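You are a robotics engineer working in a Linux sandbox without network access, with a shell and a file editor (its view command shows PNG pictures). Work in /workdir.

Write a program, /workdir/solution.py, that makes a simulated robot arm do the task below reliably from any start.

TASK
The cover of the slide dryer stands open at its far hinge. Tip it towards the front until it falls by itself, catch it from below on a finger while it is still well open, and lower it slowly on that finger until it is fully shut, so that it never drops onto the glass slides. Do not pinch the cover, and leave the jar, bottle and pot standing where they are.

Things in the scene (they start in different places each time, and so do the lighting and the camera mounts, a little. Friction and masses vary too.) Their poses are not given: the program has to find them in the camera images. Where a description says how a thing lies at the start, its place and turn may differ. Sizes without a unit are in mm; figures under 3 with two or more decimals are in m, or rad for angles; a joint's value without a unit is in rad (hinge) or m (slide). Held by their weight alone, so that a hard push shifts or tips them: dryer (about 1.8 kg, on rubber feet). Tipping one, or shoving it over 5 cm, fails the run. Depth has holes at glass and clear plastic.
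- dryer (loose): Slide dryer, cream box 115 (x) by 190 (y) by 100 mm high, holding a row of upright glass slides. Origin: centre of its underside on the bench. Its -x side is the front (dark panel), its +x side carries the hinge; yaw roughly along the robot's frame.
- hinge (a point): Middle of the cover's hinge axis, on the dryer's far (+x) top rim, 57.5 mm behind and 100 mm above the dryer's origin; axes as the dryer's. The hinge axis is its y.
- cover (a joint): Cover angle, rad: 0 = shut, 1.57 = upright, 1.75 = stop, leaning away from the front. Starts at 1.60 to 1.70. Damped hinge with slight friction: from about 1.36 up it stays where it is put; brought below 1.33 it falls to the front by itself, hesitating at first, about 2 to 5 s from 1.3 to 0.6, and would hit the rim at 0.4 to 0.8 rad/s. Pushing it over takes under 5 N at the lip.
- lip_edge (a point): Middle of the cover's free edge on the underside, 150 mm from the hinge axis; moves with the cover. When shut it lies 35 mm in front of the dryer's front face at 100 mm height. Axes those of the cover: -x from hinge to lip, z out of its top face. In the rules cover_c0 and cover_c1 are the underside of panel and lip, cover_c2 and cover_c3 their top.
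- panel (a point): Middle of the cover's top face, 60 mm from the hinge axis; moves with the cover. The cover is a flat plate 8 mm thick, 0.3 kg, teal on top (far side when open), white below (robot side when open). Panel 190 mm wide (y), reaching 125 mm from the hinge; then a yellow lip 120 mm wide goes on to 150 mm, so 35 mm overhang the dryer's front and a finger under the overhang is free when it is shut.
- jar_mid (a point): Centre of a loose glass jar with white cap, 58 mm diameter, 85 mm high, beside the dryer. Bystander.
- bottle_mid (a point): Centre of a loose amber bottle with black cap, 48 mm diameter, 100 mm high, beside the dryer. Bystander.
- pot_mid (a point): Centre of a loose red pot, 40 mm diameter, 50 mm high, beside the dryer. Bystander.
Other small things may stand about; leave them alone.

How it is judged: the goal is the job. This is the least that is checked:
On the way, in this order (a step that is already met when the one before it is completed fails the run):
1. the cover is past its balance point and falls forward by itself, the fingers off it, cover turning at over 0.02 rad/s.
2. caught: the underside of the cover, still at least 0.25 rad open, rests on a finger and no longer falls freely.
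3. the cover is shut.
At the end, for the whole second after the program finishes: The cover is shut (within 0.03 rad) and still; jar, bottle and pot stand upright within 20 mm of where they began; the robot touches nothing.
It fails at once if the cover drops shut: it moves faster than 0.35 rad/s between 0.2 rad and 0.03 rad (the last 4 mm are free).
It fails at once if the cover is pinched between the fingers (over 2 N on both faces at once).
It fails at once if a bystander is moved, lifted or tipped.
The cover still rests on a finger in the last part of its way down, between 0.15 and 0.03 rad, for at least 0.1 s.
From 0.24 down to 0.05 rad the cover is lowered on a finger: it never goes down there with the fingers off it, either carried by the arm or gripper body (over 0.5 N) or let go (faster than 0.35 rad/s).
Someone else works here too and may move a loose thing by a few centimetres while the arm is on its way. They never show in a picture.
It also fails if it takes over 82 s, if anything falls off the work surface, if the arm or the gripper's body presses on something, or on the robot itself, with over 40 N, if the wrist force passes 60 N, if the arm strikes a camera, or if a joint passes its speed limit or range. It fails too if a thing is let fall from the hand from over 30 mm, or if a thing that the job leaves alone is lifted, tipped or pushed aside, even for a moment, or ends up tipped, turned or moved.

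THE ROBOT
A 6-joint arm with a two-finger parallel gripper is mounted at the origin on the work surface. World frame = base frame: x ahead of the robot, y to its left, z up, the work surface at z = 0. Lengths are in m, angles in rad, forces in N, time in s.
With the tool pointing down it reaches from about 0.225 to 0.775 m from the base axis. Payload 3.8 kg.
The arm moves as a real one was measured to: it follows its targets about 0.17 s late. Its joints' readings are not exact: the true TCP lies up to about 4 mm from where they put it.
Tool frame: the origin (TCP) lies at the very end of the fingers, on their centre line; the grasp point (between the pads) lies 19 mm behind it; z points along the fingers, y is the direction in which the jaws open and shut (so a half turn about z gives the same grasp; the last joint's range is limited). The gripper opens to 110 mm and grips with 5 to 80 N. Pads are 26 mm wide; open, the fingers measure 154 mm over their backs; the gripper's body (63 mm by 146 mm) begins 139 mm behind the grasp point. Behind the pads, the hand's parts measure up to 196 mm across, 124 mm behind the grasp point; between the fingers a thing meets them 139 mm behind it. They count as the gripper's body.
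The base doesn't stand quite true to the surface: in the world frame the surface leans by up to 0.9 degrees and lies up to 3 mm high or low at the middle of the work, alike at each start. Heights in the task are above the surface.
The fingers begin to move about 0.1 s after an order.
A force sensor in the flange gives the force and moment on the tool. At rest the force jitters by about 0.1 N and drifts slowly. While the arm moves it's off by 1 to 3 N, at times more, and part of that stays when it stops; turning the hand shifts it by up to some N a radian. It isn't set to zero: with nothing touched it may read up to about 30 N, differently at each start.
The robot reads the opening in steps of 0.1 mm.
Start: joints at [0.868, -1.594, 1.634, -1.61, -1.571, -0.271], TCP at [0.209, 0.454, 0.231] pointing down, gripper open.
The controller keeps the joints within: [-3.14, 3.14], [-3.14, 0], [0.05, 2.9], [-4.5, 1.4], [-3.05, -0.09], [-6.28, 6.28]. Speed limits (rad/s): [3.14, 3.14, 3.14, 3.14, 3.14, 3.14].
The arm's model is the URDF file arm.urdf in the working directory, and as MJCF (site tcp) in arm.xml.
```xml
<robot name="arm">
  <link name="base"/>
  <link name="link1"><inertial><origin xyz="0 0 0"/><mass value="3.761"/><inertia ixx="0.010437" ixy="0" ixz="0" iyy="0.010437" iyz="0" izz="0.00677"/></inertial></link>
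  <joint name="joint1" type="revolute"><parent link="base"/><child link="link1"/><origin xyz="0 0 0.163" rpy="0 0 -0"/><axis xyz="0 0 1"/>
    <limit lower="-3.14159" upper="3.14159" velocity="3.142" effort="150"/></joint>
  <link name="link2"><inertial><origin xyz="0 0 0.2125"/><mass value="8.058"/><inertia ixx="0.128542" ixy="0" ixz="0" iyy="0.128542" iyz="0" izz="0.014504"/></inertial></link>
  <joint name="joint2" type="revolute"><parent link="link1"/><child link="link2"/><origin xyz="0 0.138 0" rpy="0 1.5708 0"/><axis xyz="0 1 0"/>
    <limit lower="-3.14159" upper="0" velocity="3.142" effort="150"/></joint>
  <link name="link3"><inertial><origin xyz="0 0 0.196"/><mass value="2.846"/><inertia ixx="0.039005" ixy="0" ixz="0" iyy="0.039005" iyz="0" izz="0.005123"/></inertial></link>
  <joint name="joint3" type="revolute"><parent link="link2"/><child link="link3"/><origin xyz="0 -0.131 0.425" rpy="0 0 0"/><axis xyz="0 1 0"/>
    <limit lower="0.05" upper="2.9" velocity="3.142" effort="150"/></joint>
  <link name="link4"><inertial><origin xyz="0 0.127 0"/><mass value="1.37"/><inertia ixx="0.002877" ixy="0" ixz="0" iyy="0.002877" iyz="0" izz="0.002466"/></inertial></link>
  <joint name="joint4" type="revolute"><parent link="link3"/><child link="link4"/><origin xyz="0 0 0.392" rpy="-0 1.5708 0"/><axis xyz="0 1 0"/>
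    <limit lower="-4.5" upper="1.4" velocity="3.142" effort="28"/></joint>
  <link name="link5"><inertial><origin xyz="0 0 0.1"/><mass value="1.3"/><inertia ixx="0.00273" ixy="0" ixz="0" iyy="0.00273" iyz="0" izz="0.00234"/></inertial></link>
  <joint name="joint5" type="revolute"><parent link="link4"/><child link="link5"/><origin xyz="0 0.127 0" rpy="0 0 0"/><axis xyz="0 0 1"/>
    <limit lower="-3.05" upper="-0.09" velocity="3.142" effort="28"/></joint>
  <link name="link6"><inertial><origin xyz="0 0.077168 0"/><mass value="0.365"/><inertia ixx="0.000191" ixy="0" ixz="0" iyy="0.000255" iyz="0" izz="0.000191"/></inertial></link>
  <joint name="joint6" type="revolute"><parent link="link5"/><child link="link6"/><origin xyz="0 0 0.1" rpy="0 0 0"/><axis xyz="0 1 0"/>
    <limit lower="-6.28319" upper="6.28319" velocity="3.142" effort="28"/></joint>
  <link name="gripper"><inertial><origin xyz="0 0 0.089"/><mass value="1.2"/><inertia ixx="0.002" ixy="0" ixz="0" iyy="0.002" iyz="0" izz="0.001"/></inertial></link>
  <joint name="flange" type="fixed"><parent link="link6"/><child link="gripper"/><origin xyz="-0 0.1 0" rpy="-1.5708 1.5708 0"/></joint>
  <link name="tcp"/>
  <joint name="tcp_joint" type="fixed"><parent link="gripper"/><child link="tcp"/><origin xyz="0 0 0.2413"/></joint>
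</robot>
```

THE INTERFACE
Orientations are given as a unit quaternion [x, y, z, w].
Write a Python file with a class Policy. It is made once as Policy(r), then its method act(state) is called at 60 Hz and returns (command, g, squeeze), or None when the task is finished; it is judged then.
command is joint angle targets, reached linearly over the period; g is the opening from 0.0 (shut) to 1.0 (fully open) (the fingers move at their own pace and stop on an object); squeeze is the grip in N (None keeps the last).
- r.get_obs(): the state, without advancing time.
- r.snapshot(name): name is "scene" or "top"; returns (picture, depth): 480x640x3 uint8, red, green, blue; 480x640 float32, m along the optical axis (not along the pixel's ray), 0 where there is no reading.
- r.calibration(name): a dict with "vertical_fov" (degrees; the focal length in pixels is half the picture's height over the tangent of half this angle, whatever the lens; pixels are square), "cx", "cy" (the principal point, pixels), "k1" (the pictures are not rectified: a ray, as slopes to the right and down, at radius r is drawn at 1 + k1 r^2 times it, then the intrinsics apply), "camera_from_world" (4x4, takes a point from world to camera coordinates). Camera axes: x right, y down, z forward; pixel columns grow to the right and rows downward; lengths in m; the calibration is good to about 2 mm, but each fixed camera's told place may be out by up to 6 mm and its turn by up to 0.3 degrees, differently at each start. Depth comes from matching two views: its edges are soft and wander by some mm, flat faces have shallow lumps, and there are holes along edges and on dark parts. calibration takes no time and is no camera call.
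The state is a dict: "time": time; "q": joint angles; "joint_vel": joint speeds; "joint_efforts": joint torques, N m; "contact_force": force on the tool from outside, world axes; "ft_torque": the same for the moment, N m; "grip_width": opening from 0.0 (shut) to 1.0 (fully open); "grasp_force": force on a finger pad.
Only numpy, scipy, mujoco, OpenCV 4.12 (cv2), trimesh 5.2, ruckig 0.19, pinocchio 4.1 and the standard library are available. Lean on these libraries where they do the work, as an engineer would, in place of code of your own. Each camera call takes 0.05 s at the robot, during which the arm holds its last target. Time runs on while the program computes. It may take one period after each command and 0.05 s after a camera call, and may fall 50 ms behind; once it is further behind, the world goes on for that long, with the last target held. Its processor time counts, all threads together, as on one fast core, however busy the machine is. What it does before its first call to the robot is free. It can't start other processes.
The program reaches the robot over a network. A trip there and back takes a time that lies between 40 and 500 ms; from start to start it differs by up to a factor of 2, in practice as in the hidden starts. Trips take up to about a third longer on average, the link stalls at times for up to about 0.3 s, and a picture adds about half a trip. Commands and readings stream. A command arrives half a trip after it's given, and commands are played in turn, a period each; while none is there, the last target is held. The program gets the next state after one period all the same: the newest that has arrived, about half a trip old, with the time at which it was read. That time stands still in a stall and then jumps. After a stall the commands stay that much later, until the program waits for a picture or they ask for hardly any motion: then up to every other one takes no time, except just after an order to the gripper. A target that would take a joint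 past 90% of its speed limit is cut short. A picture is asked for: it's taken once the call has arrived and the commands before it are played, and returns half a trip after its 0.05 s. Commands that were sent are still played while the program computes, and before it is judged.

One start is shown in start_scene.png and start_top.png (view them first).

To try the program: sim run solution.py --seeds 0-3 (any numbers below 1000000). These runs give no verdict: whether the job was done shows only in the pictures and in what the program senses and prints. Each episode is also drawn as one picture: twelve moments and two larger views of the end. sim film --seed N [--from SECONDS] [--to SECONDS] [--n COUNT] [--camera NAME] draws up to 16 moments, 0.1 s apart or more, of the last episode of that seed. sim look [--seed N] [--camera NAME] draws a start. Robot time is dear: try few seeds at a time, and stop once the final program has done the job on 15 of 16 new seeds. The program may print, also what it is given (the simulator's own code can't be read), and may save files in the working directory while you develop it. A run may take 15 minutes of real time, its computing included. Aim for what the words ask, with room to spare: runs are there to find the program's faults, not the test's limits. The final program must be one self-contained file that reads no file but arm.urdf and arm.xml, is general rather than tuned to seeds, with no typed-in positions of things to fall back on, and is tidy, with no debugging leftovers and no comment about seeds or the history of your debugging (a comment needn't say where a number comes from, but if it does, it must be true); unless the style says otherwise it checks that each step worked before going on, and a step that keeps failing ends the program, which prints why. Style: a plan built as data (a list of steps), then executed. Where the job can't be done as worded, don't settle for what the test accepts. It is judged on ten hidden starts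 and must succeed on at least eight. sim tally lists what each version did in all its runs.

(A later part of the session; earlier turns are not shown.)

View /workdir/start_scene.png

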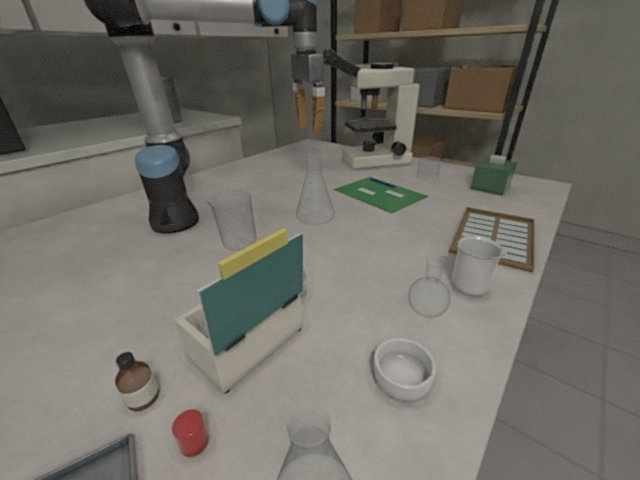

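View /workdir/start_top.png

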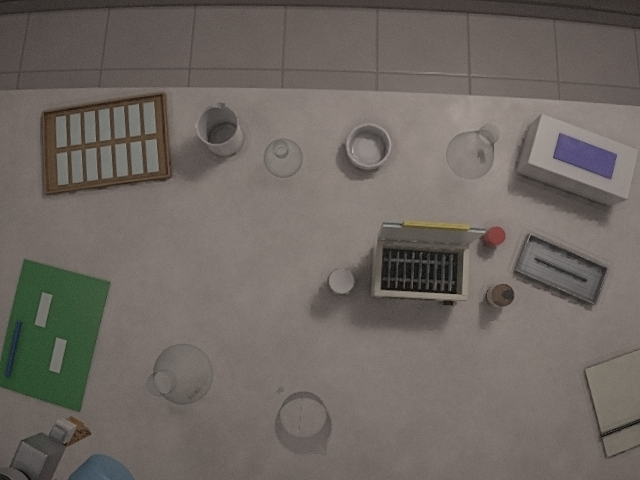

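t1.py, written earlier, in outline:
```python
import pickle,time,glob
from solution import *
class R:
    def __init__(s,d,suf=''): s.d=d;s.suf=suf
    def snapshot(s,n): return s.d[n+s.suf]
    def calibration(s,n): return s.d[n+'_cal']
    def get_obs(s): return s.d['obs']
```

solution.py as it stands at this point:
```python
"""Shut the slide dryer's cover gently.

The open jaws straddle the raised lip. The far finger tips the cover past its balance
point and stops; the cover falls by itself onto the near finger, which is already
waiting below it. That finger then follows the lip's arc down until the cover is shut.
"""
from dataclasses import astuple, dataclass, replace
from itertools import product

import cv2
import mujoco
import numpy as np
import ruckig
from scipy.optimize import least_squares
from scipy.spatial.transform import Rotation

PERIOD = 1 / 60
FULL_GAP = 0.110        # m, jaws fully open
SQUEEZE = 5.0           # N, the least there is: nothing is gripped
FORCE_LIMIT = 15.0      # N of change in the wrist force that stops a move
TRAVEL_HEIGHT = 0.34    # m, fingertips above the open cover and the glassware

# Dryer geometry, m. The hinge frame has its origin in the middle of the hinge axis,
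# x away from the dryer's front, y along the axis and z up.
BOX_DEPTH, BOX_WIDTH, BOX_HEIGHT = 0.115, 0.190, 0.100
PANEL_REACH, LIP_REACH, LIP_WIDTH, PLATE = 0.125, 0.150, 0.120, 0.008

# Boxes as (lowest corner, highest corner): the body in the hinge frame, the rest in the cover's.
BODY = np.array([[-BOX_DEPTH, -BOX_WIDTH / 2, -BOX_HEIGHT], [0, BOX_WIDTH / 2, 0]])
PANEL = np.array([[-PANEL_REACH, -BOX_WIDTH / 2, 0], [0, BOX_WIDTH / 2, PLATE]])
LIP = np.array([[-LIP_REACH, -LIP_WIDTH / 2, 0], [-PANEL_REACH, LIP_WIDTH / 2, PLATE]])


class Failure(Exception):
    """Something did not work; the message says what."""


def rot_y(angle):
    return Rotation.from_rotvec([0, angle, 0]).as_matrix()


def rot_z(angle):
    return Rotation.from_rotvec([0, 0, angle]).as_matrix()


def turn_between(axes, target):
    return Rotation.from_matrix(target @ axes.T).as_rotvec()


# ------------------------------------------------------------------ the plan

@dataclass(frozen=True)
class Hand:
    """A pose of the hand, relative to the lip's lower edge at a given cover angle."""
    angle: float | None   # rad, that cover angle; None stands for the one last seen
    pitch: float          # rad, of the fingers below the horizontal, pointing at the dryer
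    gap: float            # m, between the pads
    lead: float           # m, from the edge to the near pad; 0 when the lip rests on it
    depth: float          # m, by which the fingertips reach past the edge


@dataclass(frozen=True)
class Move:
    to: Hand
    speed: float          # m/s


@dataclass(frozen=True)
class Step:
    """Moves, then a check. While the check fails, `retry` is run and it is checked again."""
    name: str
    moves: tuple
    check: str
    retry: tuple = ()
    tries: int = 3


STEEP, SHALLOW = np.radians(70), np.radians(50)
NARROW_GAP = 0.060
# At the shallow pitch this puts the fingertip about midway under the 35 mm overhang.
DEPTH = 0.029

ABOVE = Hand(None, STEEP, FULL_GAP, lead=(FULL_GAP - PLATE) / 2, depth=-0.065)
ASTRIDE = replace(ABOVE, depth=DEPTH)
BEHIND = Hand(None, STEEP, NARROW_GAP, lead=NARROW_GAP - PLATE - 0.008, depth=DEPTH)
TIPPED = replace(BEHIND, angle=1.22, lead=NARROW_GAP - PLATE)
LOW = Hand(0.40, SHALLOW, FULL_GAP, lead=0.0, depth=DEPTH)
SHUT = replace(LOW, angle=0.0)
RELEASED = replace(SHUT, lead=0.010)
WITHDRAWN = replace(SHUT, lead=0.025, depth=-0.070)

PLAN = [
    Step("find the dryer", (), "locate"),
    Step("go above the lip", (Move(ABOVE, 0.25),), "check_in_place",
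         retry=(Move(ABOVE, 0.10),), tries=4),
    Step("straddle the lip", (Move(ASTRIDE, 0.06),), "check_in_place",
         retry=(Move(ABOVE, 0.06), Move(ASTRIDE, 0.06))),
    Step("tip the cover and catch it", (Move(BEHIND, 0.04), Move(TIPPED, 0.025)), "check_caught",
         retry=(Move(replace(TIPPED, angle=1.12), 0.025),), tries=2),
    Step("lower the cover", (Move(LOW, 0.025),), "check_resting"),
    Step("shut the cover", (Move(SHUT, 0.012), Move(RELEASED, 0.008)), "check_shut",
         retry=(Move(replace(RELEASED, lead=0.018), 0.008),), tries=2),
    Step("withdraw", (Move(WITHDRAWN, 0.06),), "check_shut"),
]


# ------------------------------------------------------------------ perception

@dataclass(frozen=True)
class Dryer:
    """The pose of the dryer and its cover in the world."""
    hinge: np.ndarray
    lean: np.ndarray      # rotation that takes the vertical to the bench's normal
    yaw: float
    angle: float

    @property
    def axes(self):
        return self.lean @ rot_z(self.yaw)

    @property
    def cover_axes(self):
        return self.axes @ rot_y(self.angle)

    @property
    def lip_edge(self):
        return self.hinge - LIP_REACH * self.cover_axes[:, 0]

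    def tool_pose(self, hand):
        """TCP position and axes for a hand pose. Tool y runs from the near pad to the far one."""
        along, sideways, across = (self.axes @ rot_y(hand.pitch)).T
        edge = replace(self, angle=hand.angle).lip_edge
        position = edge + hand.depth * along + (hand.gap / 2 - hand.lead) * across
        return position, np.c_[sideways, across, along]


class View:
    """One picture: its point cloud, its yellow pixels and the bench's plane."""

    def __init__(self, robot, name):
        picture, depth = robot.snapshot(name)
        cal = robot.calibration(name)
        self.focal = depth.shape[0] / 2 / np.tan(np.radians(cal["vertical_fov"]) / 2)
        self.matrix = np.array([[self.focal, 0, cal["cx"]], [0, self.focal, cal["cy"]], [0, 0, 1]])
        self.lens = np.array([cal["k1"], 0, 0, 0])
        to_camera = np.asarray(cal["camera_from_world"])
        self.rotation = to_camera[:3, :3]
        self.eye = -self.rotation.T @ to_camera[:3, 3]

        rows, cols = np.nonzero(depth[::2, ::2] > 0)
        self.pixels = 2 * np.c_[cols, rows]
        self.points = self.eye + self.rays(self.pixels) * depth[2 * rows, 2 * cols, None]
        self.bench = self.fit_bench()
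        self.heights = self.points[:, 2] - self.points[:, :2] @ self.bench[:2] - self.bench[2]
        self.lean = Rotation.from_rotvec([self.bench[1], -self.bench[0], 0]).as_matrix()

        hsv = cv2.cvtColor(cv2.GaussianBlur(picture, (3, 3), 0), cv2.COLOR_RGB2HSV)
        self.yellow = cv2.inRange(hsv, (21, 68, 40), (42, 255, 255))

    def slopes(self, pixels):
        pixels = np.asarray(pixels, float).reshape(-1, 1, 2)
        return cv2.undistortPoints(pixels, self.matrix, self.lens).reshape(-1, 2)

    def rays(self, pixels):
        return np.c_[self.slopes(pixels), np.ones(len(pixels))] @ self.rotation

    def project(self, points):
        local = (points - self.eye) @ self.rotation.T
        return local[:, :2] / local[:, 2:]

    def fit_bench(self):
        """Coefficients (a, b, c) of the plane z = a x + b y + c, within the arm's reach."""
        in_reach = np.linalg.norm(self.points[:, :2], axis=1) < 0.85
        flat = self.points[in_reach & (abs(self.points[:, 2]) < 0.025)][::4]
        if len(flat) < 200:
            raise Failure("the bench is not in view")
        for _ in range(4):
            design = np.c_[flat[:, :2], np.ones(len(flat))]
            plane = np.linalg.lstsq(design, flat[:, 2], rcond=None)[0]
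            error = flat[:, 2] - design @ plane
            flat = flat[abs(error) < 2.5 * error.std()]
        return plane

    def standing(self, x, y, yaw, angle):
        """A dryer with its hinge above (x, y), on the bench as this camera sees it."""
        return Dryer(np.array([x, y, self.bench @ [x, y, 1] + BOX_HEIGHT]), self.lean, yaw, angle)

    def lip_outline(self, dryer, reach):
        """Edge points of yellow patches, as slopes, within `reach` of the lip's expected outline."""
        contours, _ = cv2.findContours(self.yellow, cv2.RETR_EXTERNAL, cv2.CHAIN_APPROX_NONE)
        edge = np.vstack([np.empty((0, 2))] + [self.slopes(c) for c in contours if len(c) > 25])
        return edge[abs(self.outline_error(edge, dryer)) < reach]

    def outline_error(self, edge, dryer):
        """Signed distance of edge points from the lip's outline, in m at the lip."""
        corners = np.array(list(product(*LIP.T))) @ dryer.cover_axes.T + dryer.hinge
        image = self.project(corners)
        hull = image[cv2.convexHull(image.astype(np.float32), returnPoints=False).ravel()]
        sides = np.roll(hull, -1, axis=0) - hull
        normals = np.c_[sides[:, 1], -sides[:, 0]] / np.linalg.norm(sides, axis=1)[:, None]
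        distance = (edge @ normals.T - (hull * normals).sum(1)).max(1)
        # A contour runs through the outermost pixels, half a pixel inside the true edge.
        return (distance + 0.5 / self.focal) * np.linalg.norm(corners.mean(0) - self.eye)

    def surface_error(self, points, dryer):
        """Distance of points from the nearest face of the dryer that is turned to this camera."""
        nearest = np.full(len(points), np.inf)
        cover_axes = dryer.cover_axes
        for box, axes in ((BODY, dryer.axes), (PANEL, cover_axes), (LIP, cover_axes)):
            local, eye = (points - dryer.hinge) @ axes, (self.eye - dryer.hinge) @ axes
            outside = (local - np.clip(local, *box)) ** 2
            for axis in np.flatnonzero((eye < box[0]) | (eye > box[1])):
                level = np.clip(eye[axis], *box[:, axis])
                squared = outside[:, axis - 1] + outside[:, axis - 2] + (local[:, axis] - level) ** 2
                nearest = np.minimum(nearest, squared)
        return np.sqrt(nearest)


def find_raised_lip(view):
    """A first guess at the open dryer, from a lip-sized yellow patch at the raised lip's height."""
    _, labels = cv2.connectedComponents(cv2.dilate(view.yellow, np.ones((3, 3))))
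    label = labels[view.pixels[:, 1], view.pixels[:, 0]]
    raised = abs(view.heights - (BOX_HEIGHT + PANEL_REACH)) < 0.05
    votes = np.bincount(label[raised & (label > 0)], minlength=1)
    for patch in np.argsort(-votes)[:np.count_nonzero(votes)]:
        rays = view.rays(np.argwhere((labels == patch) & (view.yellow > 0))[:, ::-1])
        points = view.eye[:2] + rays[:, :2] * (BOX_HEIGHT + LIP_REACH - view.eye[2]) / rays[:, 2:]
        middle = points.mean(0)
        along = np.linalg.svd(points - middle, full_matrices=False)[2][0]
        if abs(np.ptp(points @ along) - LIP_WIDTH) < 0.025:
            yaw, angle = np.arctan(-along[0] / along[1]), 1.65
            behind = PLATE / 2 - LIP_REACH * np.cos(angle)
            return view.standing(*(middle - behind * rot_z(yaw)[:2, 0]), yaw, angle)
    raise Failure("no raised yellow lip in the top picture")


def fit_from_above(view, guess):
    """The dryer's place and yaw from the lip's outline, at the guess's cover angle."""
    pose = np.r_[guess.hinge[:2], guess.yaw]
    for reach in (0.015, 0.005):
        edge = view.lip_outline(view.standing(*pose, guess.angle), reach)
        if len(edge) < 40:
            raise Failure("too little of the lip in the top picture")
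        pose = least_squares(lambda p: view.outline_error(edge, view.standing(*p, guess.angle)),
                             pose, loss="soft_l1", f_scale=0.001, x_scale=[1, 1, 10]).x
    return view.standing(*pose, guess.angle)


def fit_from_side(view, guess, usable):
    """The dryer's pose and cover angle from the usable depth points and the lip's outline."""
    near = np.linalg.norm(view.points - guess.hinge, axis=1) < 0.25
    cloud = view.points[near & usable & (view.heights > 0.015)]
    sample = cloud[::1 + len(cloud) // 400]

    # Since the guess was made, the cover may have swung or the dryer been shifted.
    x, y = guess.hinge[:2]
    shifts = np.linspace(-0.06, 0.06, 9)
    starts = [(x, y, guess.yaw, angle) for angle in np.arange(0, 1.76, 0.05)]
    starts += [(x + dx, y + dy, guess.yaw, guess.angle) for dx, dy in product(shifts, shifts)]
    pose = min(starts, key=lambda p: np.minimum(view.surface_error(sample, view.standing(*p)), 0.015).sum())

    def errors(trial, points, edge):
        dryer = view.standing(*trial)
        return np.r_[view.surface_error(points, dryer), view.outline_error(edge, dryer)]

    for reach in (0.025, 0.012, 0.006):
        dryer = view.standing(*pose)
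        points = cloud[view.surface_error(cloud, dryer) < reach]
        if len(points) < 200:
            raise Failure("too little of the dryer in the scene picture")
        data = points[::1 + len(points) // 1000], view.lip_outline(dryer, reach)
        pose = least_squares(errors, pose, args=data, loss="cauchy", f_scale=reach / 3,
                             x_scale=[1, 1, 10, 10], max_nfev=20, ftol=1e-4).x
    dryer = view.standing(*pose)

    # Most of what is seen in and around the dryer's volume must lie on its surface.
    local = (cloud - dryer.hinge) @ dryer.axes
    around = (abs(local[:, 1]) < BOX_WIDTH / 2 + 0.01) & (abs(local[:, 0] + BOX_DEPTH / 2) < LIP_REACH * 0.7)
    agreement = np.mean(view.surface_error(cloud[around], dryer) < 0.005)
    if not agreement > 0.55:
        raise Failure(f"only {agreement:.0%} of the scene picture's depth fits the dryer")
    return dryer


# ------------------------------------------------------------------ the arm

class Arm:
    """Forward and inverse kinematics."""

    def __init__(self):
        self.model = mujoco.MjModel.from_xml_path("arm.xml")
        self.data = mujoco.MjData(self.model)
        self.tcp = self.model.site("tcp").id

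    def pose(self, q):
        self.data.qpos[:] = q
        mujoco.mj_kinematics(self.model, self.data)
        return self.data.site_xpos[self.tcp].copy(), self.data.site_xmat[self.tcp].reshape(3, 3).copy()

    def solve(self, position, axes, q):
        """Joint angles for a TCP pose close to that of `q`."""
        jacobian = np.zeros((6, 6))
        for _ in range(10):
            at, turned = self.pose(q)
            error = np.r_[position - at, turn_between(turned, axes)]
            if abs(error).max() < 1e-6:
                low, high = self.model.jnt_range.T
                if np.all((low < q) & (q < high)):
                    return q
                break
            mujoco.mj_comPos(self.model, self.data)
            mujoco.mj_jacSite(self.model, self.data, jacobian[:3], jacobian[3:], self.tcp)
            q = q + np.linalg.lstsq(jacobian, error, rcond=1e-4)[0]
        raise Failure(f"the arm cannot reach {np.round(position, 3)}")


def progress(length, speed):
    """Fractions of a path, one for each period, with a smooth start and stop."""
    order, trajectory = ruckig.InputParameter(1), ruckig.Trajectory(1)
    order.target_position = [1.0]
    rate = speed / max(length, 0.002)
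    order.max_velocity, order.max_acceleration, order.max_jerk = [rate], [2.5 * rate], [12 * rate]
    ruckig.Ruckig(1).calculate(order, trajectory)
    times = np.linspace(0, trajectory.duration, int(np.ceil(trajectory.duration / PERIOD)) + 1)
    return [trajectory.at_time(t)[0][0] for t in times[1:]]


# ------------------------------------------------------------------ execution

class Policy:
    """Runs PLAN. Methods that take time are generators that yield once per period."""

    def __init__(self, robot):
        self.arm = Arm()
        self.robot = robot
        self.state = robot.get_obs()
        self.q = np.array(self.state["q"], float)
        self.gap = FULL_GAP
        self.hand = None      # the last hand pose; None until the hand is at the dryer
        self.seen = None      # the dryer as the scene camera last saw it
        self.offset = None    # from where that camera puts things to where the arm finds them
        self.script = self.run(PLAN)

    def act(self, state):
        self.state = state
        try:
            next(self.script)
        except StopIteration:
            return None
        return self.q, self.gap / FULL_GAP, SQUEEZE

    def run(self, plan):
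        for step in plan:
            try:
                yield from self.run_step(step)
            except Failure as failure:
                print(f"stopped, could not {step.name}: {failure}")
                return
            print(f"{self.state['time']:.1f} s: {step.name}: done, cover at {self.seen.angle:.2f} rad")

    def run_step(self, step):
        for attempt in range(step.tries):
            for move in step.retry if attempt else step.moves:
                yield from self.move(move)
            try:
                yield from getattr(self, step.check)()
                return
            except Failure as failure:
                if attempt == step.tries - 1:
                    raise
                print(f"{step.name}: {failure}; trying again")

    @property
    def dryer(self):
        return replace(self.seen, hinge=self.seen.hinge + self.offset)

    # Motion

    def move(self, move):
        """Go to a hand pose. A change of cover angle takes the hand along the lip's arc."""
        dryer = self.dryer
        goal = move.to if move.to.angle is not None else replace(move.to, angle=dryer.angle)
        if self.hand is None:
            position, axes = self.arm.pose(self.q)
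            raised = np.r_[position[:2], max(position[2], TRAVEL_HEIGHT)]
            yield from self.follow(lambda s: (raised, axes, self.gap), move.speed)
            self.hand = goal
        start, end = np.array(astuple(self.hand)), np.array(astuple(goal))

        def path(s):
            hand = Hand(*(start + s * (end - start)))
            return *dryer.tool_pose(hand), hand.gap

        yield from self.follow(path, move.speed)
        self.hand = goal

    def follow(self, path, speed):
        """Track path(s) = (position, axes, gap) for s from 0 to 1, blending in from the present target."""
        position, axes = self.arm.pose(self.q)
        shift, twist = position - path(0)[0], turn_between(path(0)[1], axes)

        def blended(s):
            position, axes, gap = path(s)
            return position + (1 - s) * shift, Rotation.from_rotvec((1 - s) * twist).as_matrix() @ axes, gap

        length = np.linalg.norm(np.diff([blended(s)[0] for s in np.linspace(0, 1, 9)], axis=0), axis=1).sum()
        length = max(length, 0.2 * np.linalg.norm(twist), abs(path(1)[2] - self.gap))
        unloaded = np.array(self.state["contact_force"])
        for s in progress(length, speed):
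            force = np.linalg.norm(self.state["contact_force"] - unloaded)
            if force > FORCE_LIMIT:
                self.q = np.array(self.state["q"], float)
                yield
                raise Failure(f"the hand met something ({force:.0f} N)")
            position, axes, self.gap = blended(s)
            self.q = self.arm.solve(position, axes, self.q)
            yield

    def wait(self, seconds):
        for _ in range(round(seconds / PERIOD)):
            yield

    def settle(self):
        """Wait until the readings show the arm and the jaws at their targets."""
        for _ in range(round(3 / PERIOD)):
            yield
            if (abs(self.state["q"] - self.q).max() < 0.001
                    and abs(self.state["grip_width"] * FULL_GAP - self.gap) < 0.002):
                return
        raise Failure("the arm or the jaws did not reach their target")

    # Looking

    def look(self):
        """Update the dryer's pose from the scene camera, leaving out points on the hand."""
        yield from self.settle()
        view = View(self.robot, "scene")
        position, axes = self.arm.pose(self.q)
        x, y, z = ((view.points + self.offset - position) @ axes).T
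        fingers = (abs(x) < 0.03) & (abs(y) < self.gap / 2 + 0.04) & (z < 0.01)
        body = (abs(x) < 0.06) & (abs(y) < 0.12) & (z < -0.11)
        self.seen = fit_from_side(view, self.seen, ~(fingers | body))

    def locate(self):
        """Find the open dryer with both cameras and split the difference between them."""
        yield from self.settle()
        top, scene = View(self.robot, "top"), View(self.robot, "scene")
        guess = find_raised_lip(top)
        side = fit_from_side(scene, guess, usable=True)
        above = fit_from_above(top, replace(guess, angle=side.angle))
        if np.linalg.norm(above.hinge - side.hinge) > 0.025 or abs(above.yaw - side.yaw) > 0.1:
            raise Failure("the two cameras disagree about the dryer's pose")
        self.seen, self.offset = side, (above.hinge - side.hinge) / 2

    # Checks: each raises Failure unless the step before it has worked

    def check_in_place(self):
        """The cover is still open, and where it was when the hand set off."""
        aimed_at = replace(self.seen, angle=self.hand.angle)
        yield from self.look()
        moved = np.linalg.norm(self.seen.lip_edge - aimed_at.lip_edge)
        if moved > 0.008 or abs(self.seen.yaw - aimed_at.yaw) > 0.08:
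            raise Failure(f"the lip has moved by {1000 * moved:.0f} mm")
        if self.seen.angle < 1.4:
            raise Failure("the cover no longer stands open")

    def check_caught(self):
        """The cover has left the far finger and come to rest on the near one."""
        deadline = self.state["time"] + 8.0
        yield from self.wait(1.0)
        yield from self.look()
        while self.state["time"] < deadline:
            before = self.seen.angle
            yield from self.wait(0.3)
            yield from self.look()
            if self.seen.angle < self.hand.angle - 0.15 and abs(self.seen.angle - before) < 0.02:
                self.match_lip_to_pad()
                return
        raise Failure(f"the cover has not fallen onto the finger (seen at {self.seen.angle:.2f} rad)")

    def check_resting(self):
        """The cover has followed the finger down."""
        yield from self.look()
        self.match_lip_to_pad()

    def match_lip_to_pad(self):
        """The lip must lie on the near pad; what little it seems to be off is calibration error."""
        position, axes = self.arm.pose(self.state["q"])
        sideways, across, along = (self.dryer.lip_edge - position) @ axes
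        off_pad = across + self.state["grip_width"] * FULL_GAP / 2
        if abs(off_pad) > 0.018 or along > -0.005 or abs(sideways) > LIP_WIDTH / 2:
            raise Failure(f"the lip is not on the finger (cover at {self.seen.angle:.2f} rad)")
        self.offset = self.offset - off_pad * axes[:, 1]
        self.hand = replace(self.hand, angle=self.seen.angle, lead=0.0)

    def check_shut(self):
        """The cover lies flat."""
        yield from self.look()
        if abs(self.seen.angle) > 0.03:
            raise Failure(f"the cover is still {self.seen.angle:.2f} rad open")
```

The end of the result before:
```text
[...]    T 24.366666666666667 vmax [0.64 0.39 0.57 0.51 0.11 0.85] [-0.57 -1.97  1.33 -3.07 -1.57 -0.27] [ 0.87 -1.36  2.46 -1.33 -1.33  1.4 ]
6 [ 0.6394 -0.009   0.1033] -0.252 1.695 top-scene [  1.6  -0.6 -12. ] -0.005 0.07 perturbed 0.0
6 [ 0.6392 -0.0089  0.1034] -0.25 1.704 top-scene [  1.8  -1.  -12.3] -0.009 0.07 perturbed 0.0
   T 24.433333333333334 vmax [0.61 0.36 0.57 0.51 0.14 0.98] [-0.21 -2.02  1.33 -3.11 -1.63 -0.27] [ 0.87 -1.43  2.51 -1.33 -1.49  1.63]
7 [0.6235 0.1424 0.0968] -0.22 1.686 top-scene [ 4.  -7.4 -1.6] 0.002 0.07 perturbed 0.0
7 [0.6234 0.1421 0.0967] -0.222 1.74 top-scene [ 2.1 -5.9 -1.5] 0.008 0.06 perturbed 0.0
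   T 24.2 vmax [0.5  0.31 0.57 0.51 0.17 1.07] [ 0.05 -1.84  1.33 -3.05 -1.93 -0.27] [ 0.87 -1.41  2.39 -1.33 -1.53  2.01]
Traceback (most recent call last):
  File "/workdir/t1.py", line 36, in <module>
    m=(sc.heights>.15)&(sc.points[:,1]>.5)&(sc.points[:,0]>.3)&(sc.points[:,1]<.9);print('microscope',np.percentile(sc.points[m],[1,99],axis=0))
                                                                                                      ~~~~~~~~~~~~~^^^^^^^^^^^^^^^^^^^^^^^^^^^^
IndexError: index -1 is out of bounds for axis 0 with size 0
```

```bash
cd /workdir; cat > t3.py <<'E'
from t1 import *
d=pickle.load(open('data/d7.pkl','rb'));ims=[]
for suf in('','2'):
    top=View(R(d,suf),'top');sc=View(R(d,suf),'scene');s=fit_from_side(sc,find_raised_lip(top),True)
    L=(sc.points-s.hinge)@s.axes;m=(abs(L[:,1])<.12)&(abs(L[:,0])<.15)&(L[:,2]>-.09);im=np.zeros((640,640,3),np.uint8)
    for p in L[m]: cv2.circle(im,(int(400+p[0]*2400),int(400-p[2]*2400)),1,(255,int(128+p[1]*1000),0),-1)
    C=np.array([[0,0,.008],[-.15,0,.008]])@rot_y(s.angle).T;cv2.line(im,*[(int(400+p[0]*2400),int(400-p[2]*2400)) for p in C],(0,0,255))
    ims.append(np.vstack([draw(d['scene'+suf][0],sc,s,4,160),im]))
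cv2.imwrite('z.png',np.hstack(ims))
m=(sc.heights>.15)&(sc.points[:,1]>.5)&(sc.points[:,0]>.2)&(sc.points[:,1]<1.3);print('microscope',np.percentile(sc.points[m],[1,50,99],axis=0))
E
python t3.py
```

View /workdir/z.png

```text
microscope [[0.20147816 0.88475376 0.14092461]
 [0.27713445 1.0031314  0.28607548]
 [0.33737672 1.08593729 0.40634978]]
```

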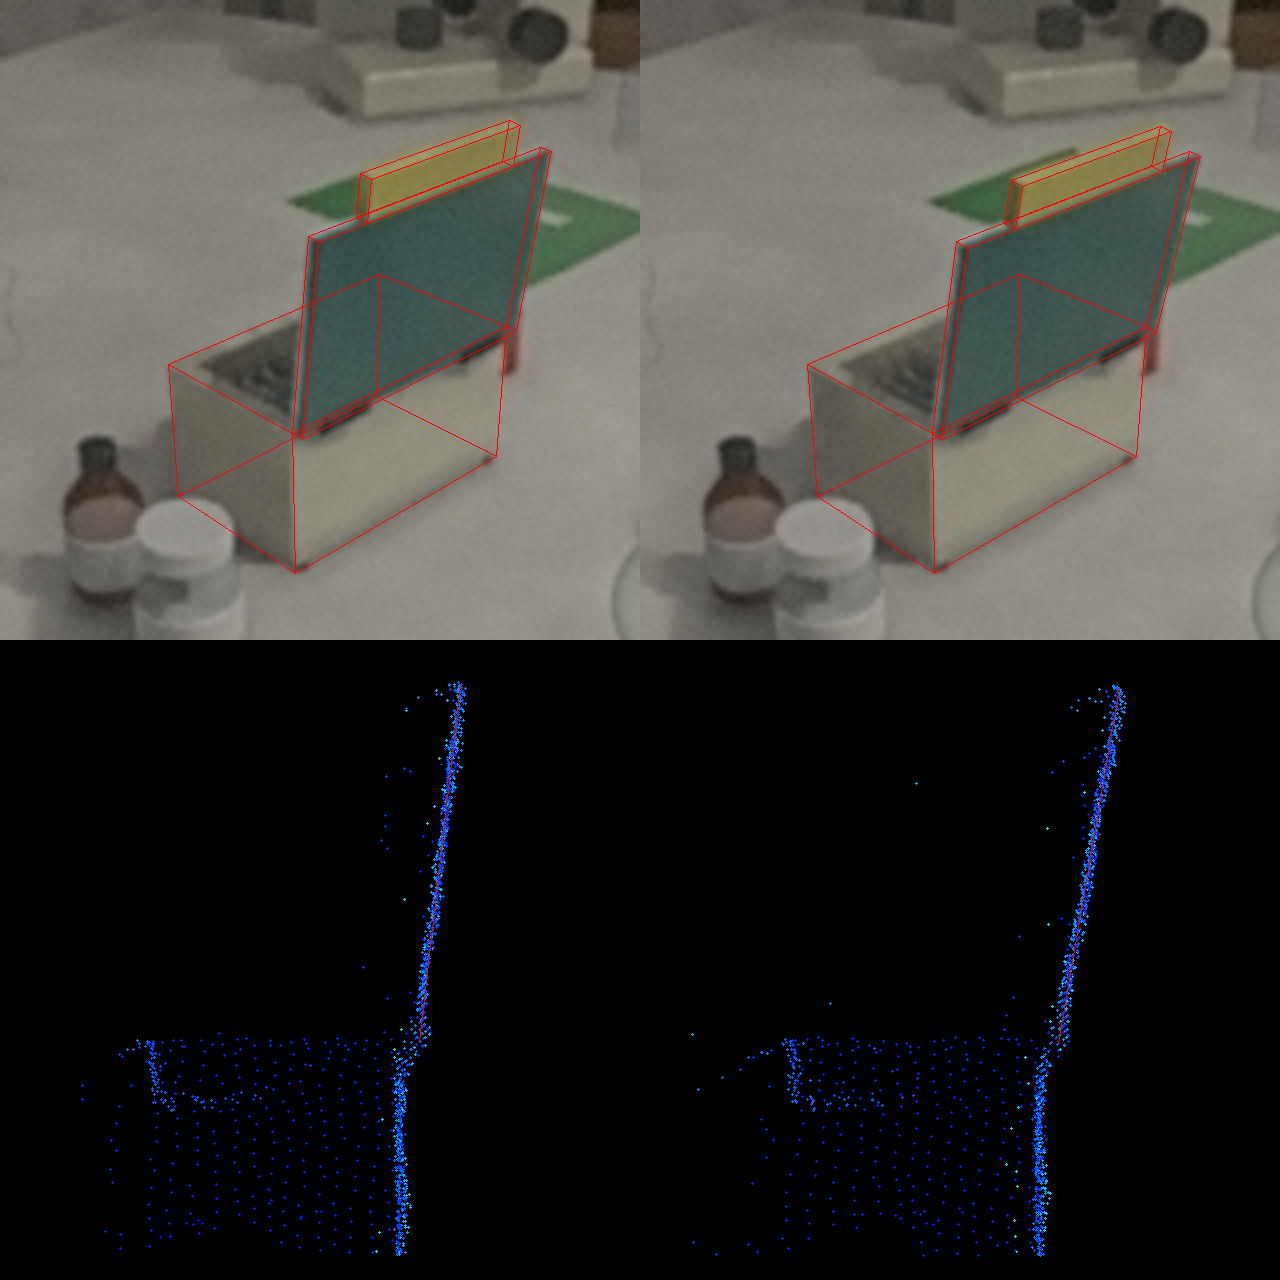

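```bash
cd /workdir; python - <<'E'
s=open('solution.py').read()
s=s.replace("WITHDRAWN = replace(SHUT, lead=0.025, depth=-0.070)","CLEAR = replace(SHUT, lead=0.012, depth=-0.010)\nAWAY = replace(SHUT, pitch=STEEP, depth=-0.090)")
s=s.replace("(Move(WITHDRAWN, 0.06),)","(Move(CLEAR, 0.04), Move(AWAY, 0.08))")
s=s.replace("for reach in (0.025, 0.012, 0.006)","for reach in (0.04, 0.025, 0.012, 0.006)")
open('solution.py','w').write(s)
E
cat > t4.py <<'E'
from t1 import *
d=pickle.load(open('data/d1.pkl','rb'))
for x,y,yaw in [(.51,0,0),(.53,-.05,-.2),(.53,.05,.2),(.55,0,0),(.52,-.18,-.45),(.52,.18,.45),(.52,-.18,.45),(.52,.18,-.45),(.73,.2,-.45),(.73,-.2,.45)]:
    p=Policy(R(d));p.seen=Dryer(np.array([x,y,.1]),np.eye(3),yaw,1.7);p.offset=np.zeros(3);Q=[]
    try:
      for st in PLAN:
        for m in st.moves:
            for _ in p.move(m): Q.append(p.q)
        if 'tip' in st.name: p.hand=replace(p.hand,angle=.87,lead=0)
    except Failure as f: print(f,st.name)
    Q=np.array(Q);print(x,y,yaw,'vmax',(abs(np.diff(Q,axis=0)).max()*60).round(2),Q.min(0).round(2),Q.max(0).round(2))
E
python t4.py
cat > dbg_tail.py <<'E'

import pickle as _pk, os as _os
_Base=Policy
class _Rec:
    def __init__(s,r): s.r=r; s.shots=[]
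    def get_obs(s): return s.r.get_obs()
    def calibration(s,n): return s.r.calibration(n)
    def snapshot(s,n):
        x=s.r.snapshot(n); s.shots.append((n,x,s.r.calibration(n))); return x
class Policy(_Base):
    def __init__(s,r):
        s.log=[];s.looks=[];super().__init__(_Rec(r))
    def look(s):
        yield from super().look()
        p,a=s.arm.pose(s.state['q']);l=(s.dryer.lip_edge-p)@a;l[1]+=s.state['grip_width']*FULL_GAP/2
        print(f"   look t={s.state['time']:.1f} hinge {(s.seen.hinge*1e3).round(1)} yaw {s.seen.yaw:.3f} ang {s.seen.angle:.3f} lip-pad {(l*1e3).round(1)} off {(s.offset*1e3).round(1)}")
        s.looks.append((s.state['time'],len(s.robot.shots)-1,astuple(s.seen),s.q.copy(),s.gap,s.offset.copy()))
    def act(s,st):
        o=super().act(st)
        s.log.append(np.r_[st['time'],st['q'],s.q,st['contact_force'],st['grip_width'],s.gap,st['grasp_force']])
        if o is None:
            k=f"{s.seen.hinge[0]*1e3:.0f}_{s.seen.hinge[1]*1e3:.0f}" if s.seen else 'x';print('saved',k)
            _pk.dump(dict(log=np.array(s.log),looks=s.looks,shots=s.robot.shots),open(f'runs/{k}.pkl','wb'))
        return o
E
mkdir -p runs; cat solution.py dbg_tail.py > dbg.py; sim run dbg.py --seeds 0-1; ls pics
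```

```text
0.51 0 0 vmax 0.92 [-0.93 -2.69  1.33 -2.5  -1.57 -0.27] [ 0.87 -1.57  2.75 -1.33 -1.03  1.27]
0.53 -0.05 -0.2 vmax 0.95 [-0.67 -2.4   1.33 -2.8  -1.57 -0.27] [ 0.87 -1.57  2.72 -1.33 -1.28  1.4 ]
0.53 0.05 0.2 vmax 0.89 [-0.85 -2.49  1.33 -2.53 -1.57 -0.27] [ 0.87 -1.57  2.7  -1.33 -0.98  1.17]
0.55 0 0 vmax 0.92 [-0.7  -2.35  1.33 -2.76 -1.57 -0.27] [ 0.87 -1.57  2.69 -1.33 -1.14  1.3 ]
0.52 -0.18 -0.45 vmax 1.78 [-0.82 -2.27  1.33 -2.89 -1.83 -5.  ] [ 0.87 -1.57  2.69 -1.25 -1.33 -0.27]
0.52 0.18 0.45 vmax 0.94 [-0.53 -2.36  1.33 -2.63 -1.57 -0.27] [ 0.87 -1.57  2.67 -1.33 -1.01  1.17]
0.52 -0.18 0.45 vmax 0.83 [-1.35 -1.98  1.33 -1.98 -1.57 -0.3 ] [ 0.87 -1.57  2.26 -1.33 -0.88  0.42]
0.52 0.18 -0.45 vmax 1.67 [ 0.18 -1.79  1.28 -2.7  -2.18 -4.11] [ 0.87 -1.52  2.33 -1.24 -1.57 -0.27]
0.73 0.2 -0.45 vmax 1.58 [ 0.15 -1.6   1.01 -2.74 -2.1  -4.14] [ 0.87 -1.09  1.89 -1.24 -1.57 -0.27]
0.73 -0.2 0.45 vmax 0.67 [-0.94 -1.79  0.98 -2.36 -1.57 -0.27] [ 0.87 -1.1   1.88 -1.33 -0.89  0.61]
seed 0: ran (6.8 s, 0.07 s of it while the program computed)
  peaks (forces smoothed over 0.04 s; joint_speed as a share of its limit): {'wrist_N': 2.41, 'joint_speed': 0.28}
  printed:
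    0.0 s: find the dryer: done, cover at 1.65 rad
    stopped, could not go above the lip: the hand met something (16 N)
    saved 607_-142
seed 1: ran (33.62 s, 0.6 s of it while the program computed)
  peaks (forces smoothed over 0.04 s; joint_speed as a share of its limit): {'wrist_N': 3.45, 'joint_speed': 0.3}
  printed:
    0.0 s: find the dryer: done, cover at 1.61 rad
       look t=4.8 hinge [628.5 172.9  94.2] yaw 0.377 ang 1.614 lip-pad [ 0.8 51.4 65.1] off [-1.2  4.4  1.1]
    4.8 s: go above the lip: done, cover at 1.61 rad
       look t=7.7 hinge [629.5 172.4  94.3] yaw 0.369 ang 1.611 lip-pad [ -0.8  51.4 -28.7] off [-1.2  4.4  1.1]
    7.7 s: straddle the lip: done, cover at 1.61 rad
       look t=14.3 hinge [629.4 172.2  94.2] yaw 0.364 ang 1.152 lip-pad [  0.2  41.7 -28.6] off [-1.2  4.4  1.1]
       look t=15.0 hinge [629.2 172.2  94.2] yaw 0.362 ang 1.032 lip-pad [  0.4  23.7 -26.4] off [-1.2  4.4  1.1]
       look t=15.7 hinge [629.4 172.3  94.2] yaw 0.367 ang 0.887 lip-pad [  0.1   2.9 -20.7] off [-1.2  4.4  1.1]
       look t=16.4 hinge [629.4 172.5  94.3] yaw 0.368 ang 0.887 lip-pad [  0.2   3.1 -20.8] off [-1.2  4.4  1.1]
    16.4 s: tip the cover and catch it: done, cover at 0.89 rad
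       look t=19.8 hinge [629.7 172.4  94.3] yaw 0.365 ang 0.395 lip-pad [  0.1  -0.2 -28.5] off [-3.9  3.3  0. ]
    19.8 s: lower the cover: done, cover at 0.39 rad
       look t=27.9 hinge [629.5 172.5  94.4] yaw 0.364 ang 0.009 lip-pad [  0.3  10.5 -30.2] off [-3.8  3.4  0.2]
    27.9 s: shut the cover: done, cover at 0.01 rad
       look t=31.9 hinge [630.4 172.3  94.2] yaw 0.361 ang 0.010 lip-pad [ 0.1  1.2 88.8] off [-3.8  3.4  0.2]
    31.9 s: withdraw: done, cover at 0.01 rad
    saved 630_172
seed 0 drawn, picture: /workdir/pics/film_10_0.png
seed 1 drawn, picture: /workdir/pics/film_10_1.png
2 run
film_10_0.png
film_10_1.png
```

View /workdir/pics/film_10_1.png

```bash
cd /workdir; cat > pl.py <<'E'
import sys,pickle,numpy as np,cv2
from t1 import *
A=Arm()
def plot(series,t,h=260,w=1500):
    im=np.full((h,w,3),255,np.uint8);lo,hi=min(map(np.min,series)),max(map(np.max,series))
    for s in range(int(t[-1])+1): x=int(s/t[-1]*(w-1));cv2.line(im,(x,0),(x,h),(230,)*3);cv2.putText(im,str(s),(x,h-3),0,.35,(0,0,0))
    for s,c in zip(series,[(0,0,255),(0,160,0),(255,0,0)]): cv2.polylines(im,[np.c_[t/t[-1]*(w-1),(hi-s)/(hi-lo)*(h-20)+5].astype(np.int32)],False,c)
    cv2.putText(im,f'{lo:.3f}..{hi:.3f}',(5,15),0,.5,(0,0,0));return im
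ims=[]
for k in sys.argv[1:]:
    L=pickle.load(open(f'runs/{k}.pkl','rb'))['log'];t=L[:,0]
    Ft=np.array([A.pose(l[1:7])[1].T@l[13:16] for l in L]);Ft-=Ft[0]
    ims+=[plot((L[:,13:16]-L[0,13:16]).T,t),plot(Ft.T,t)]
cv2.imwrite('z.png',np.vstack(ims))
E
python pl.py 607_-142 630_172
```

View /workdir/z.png

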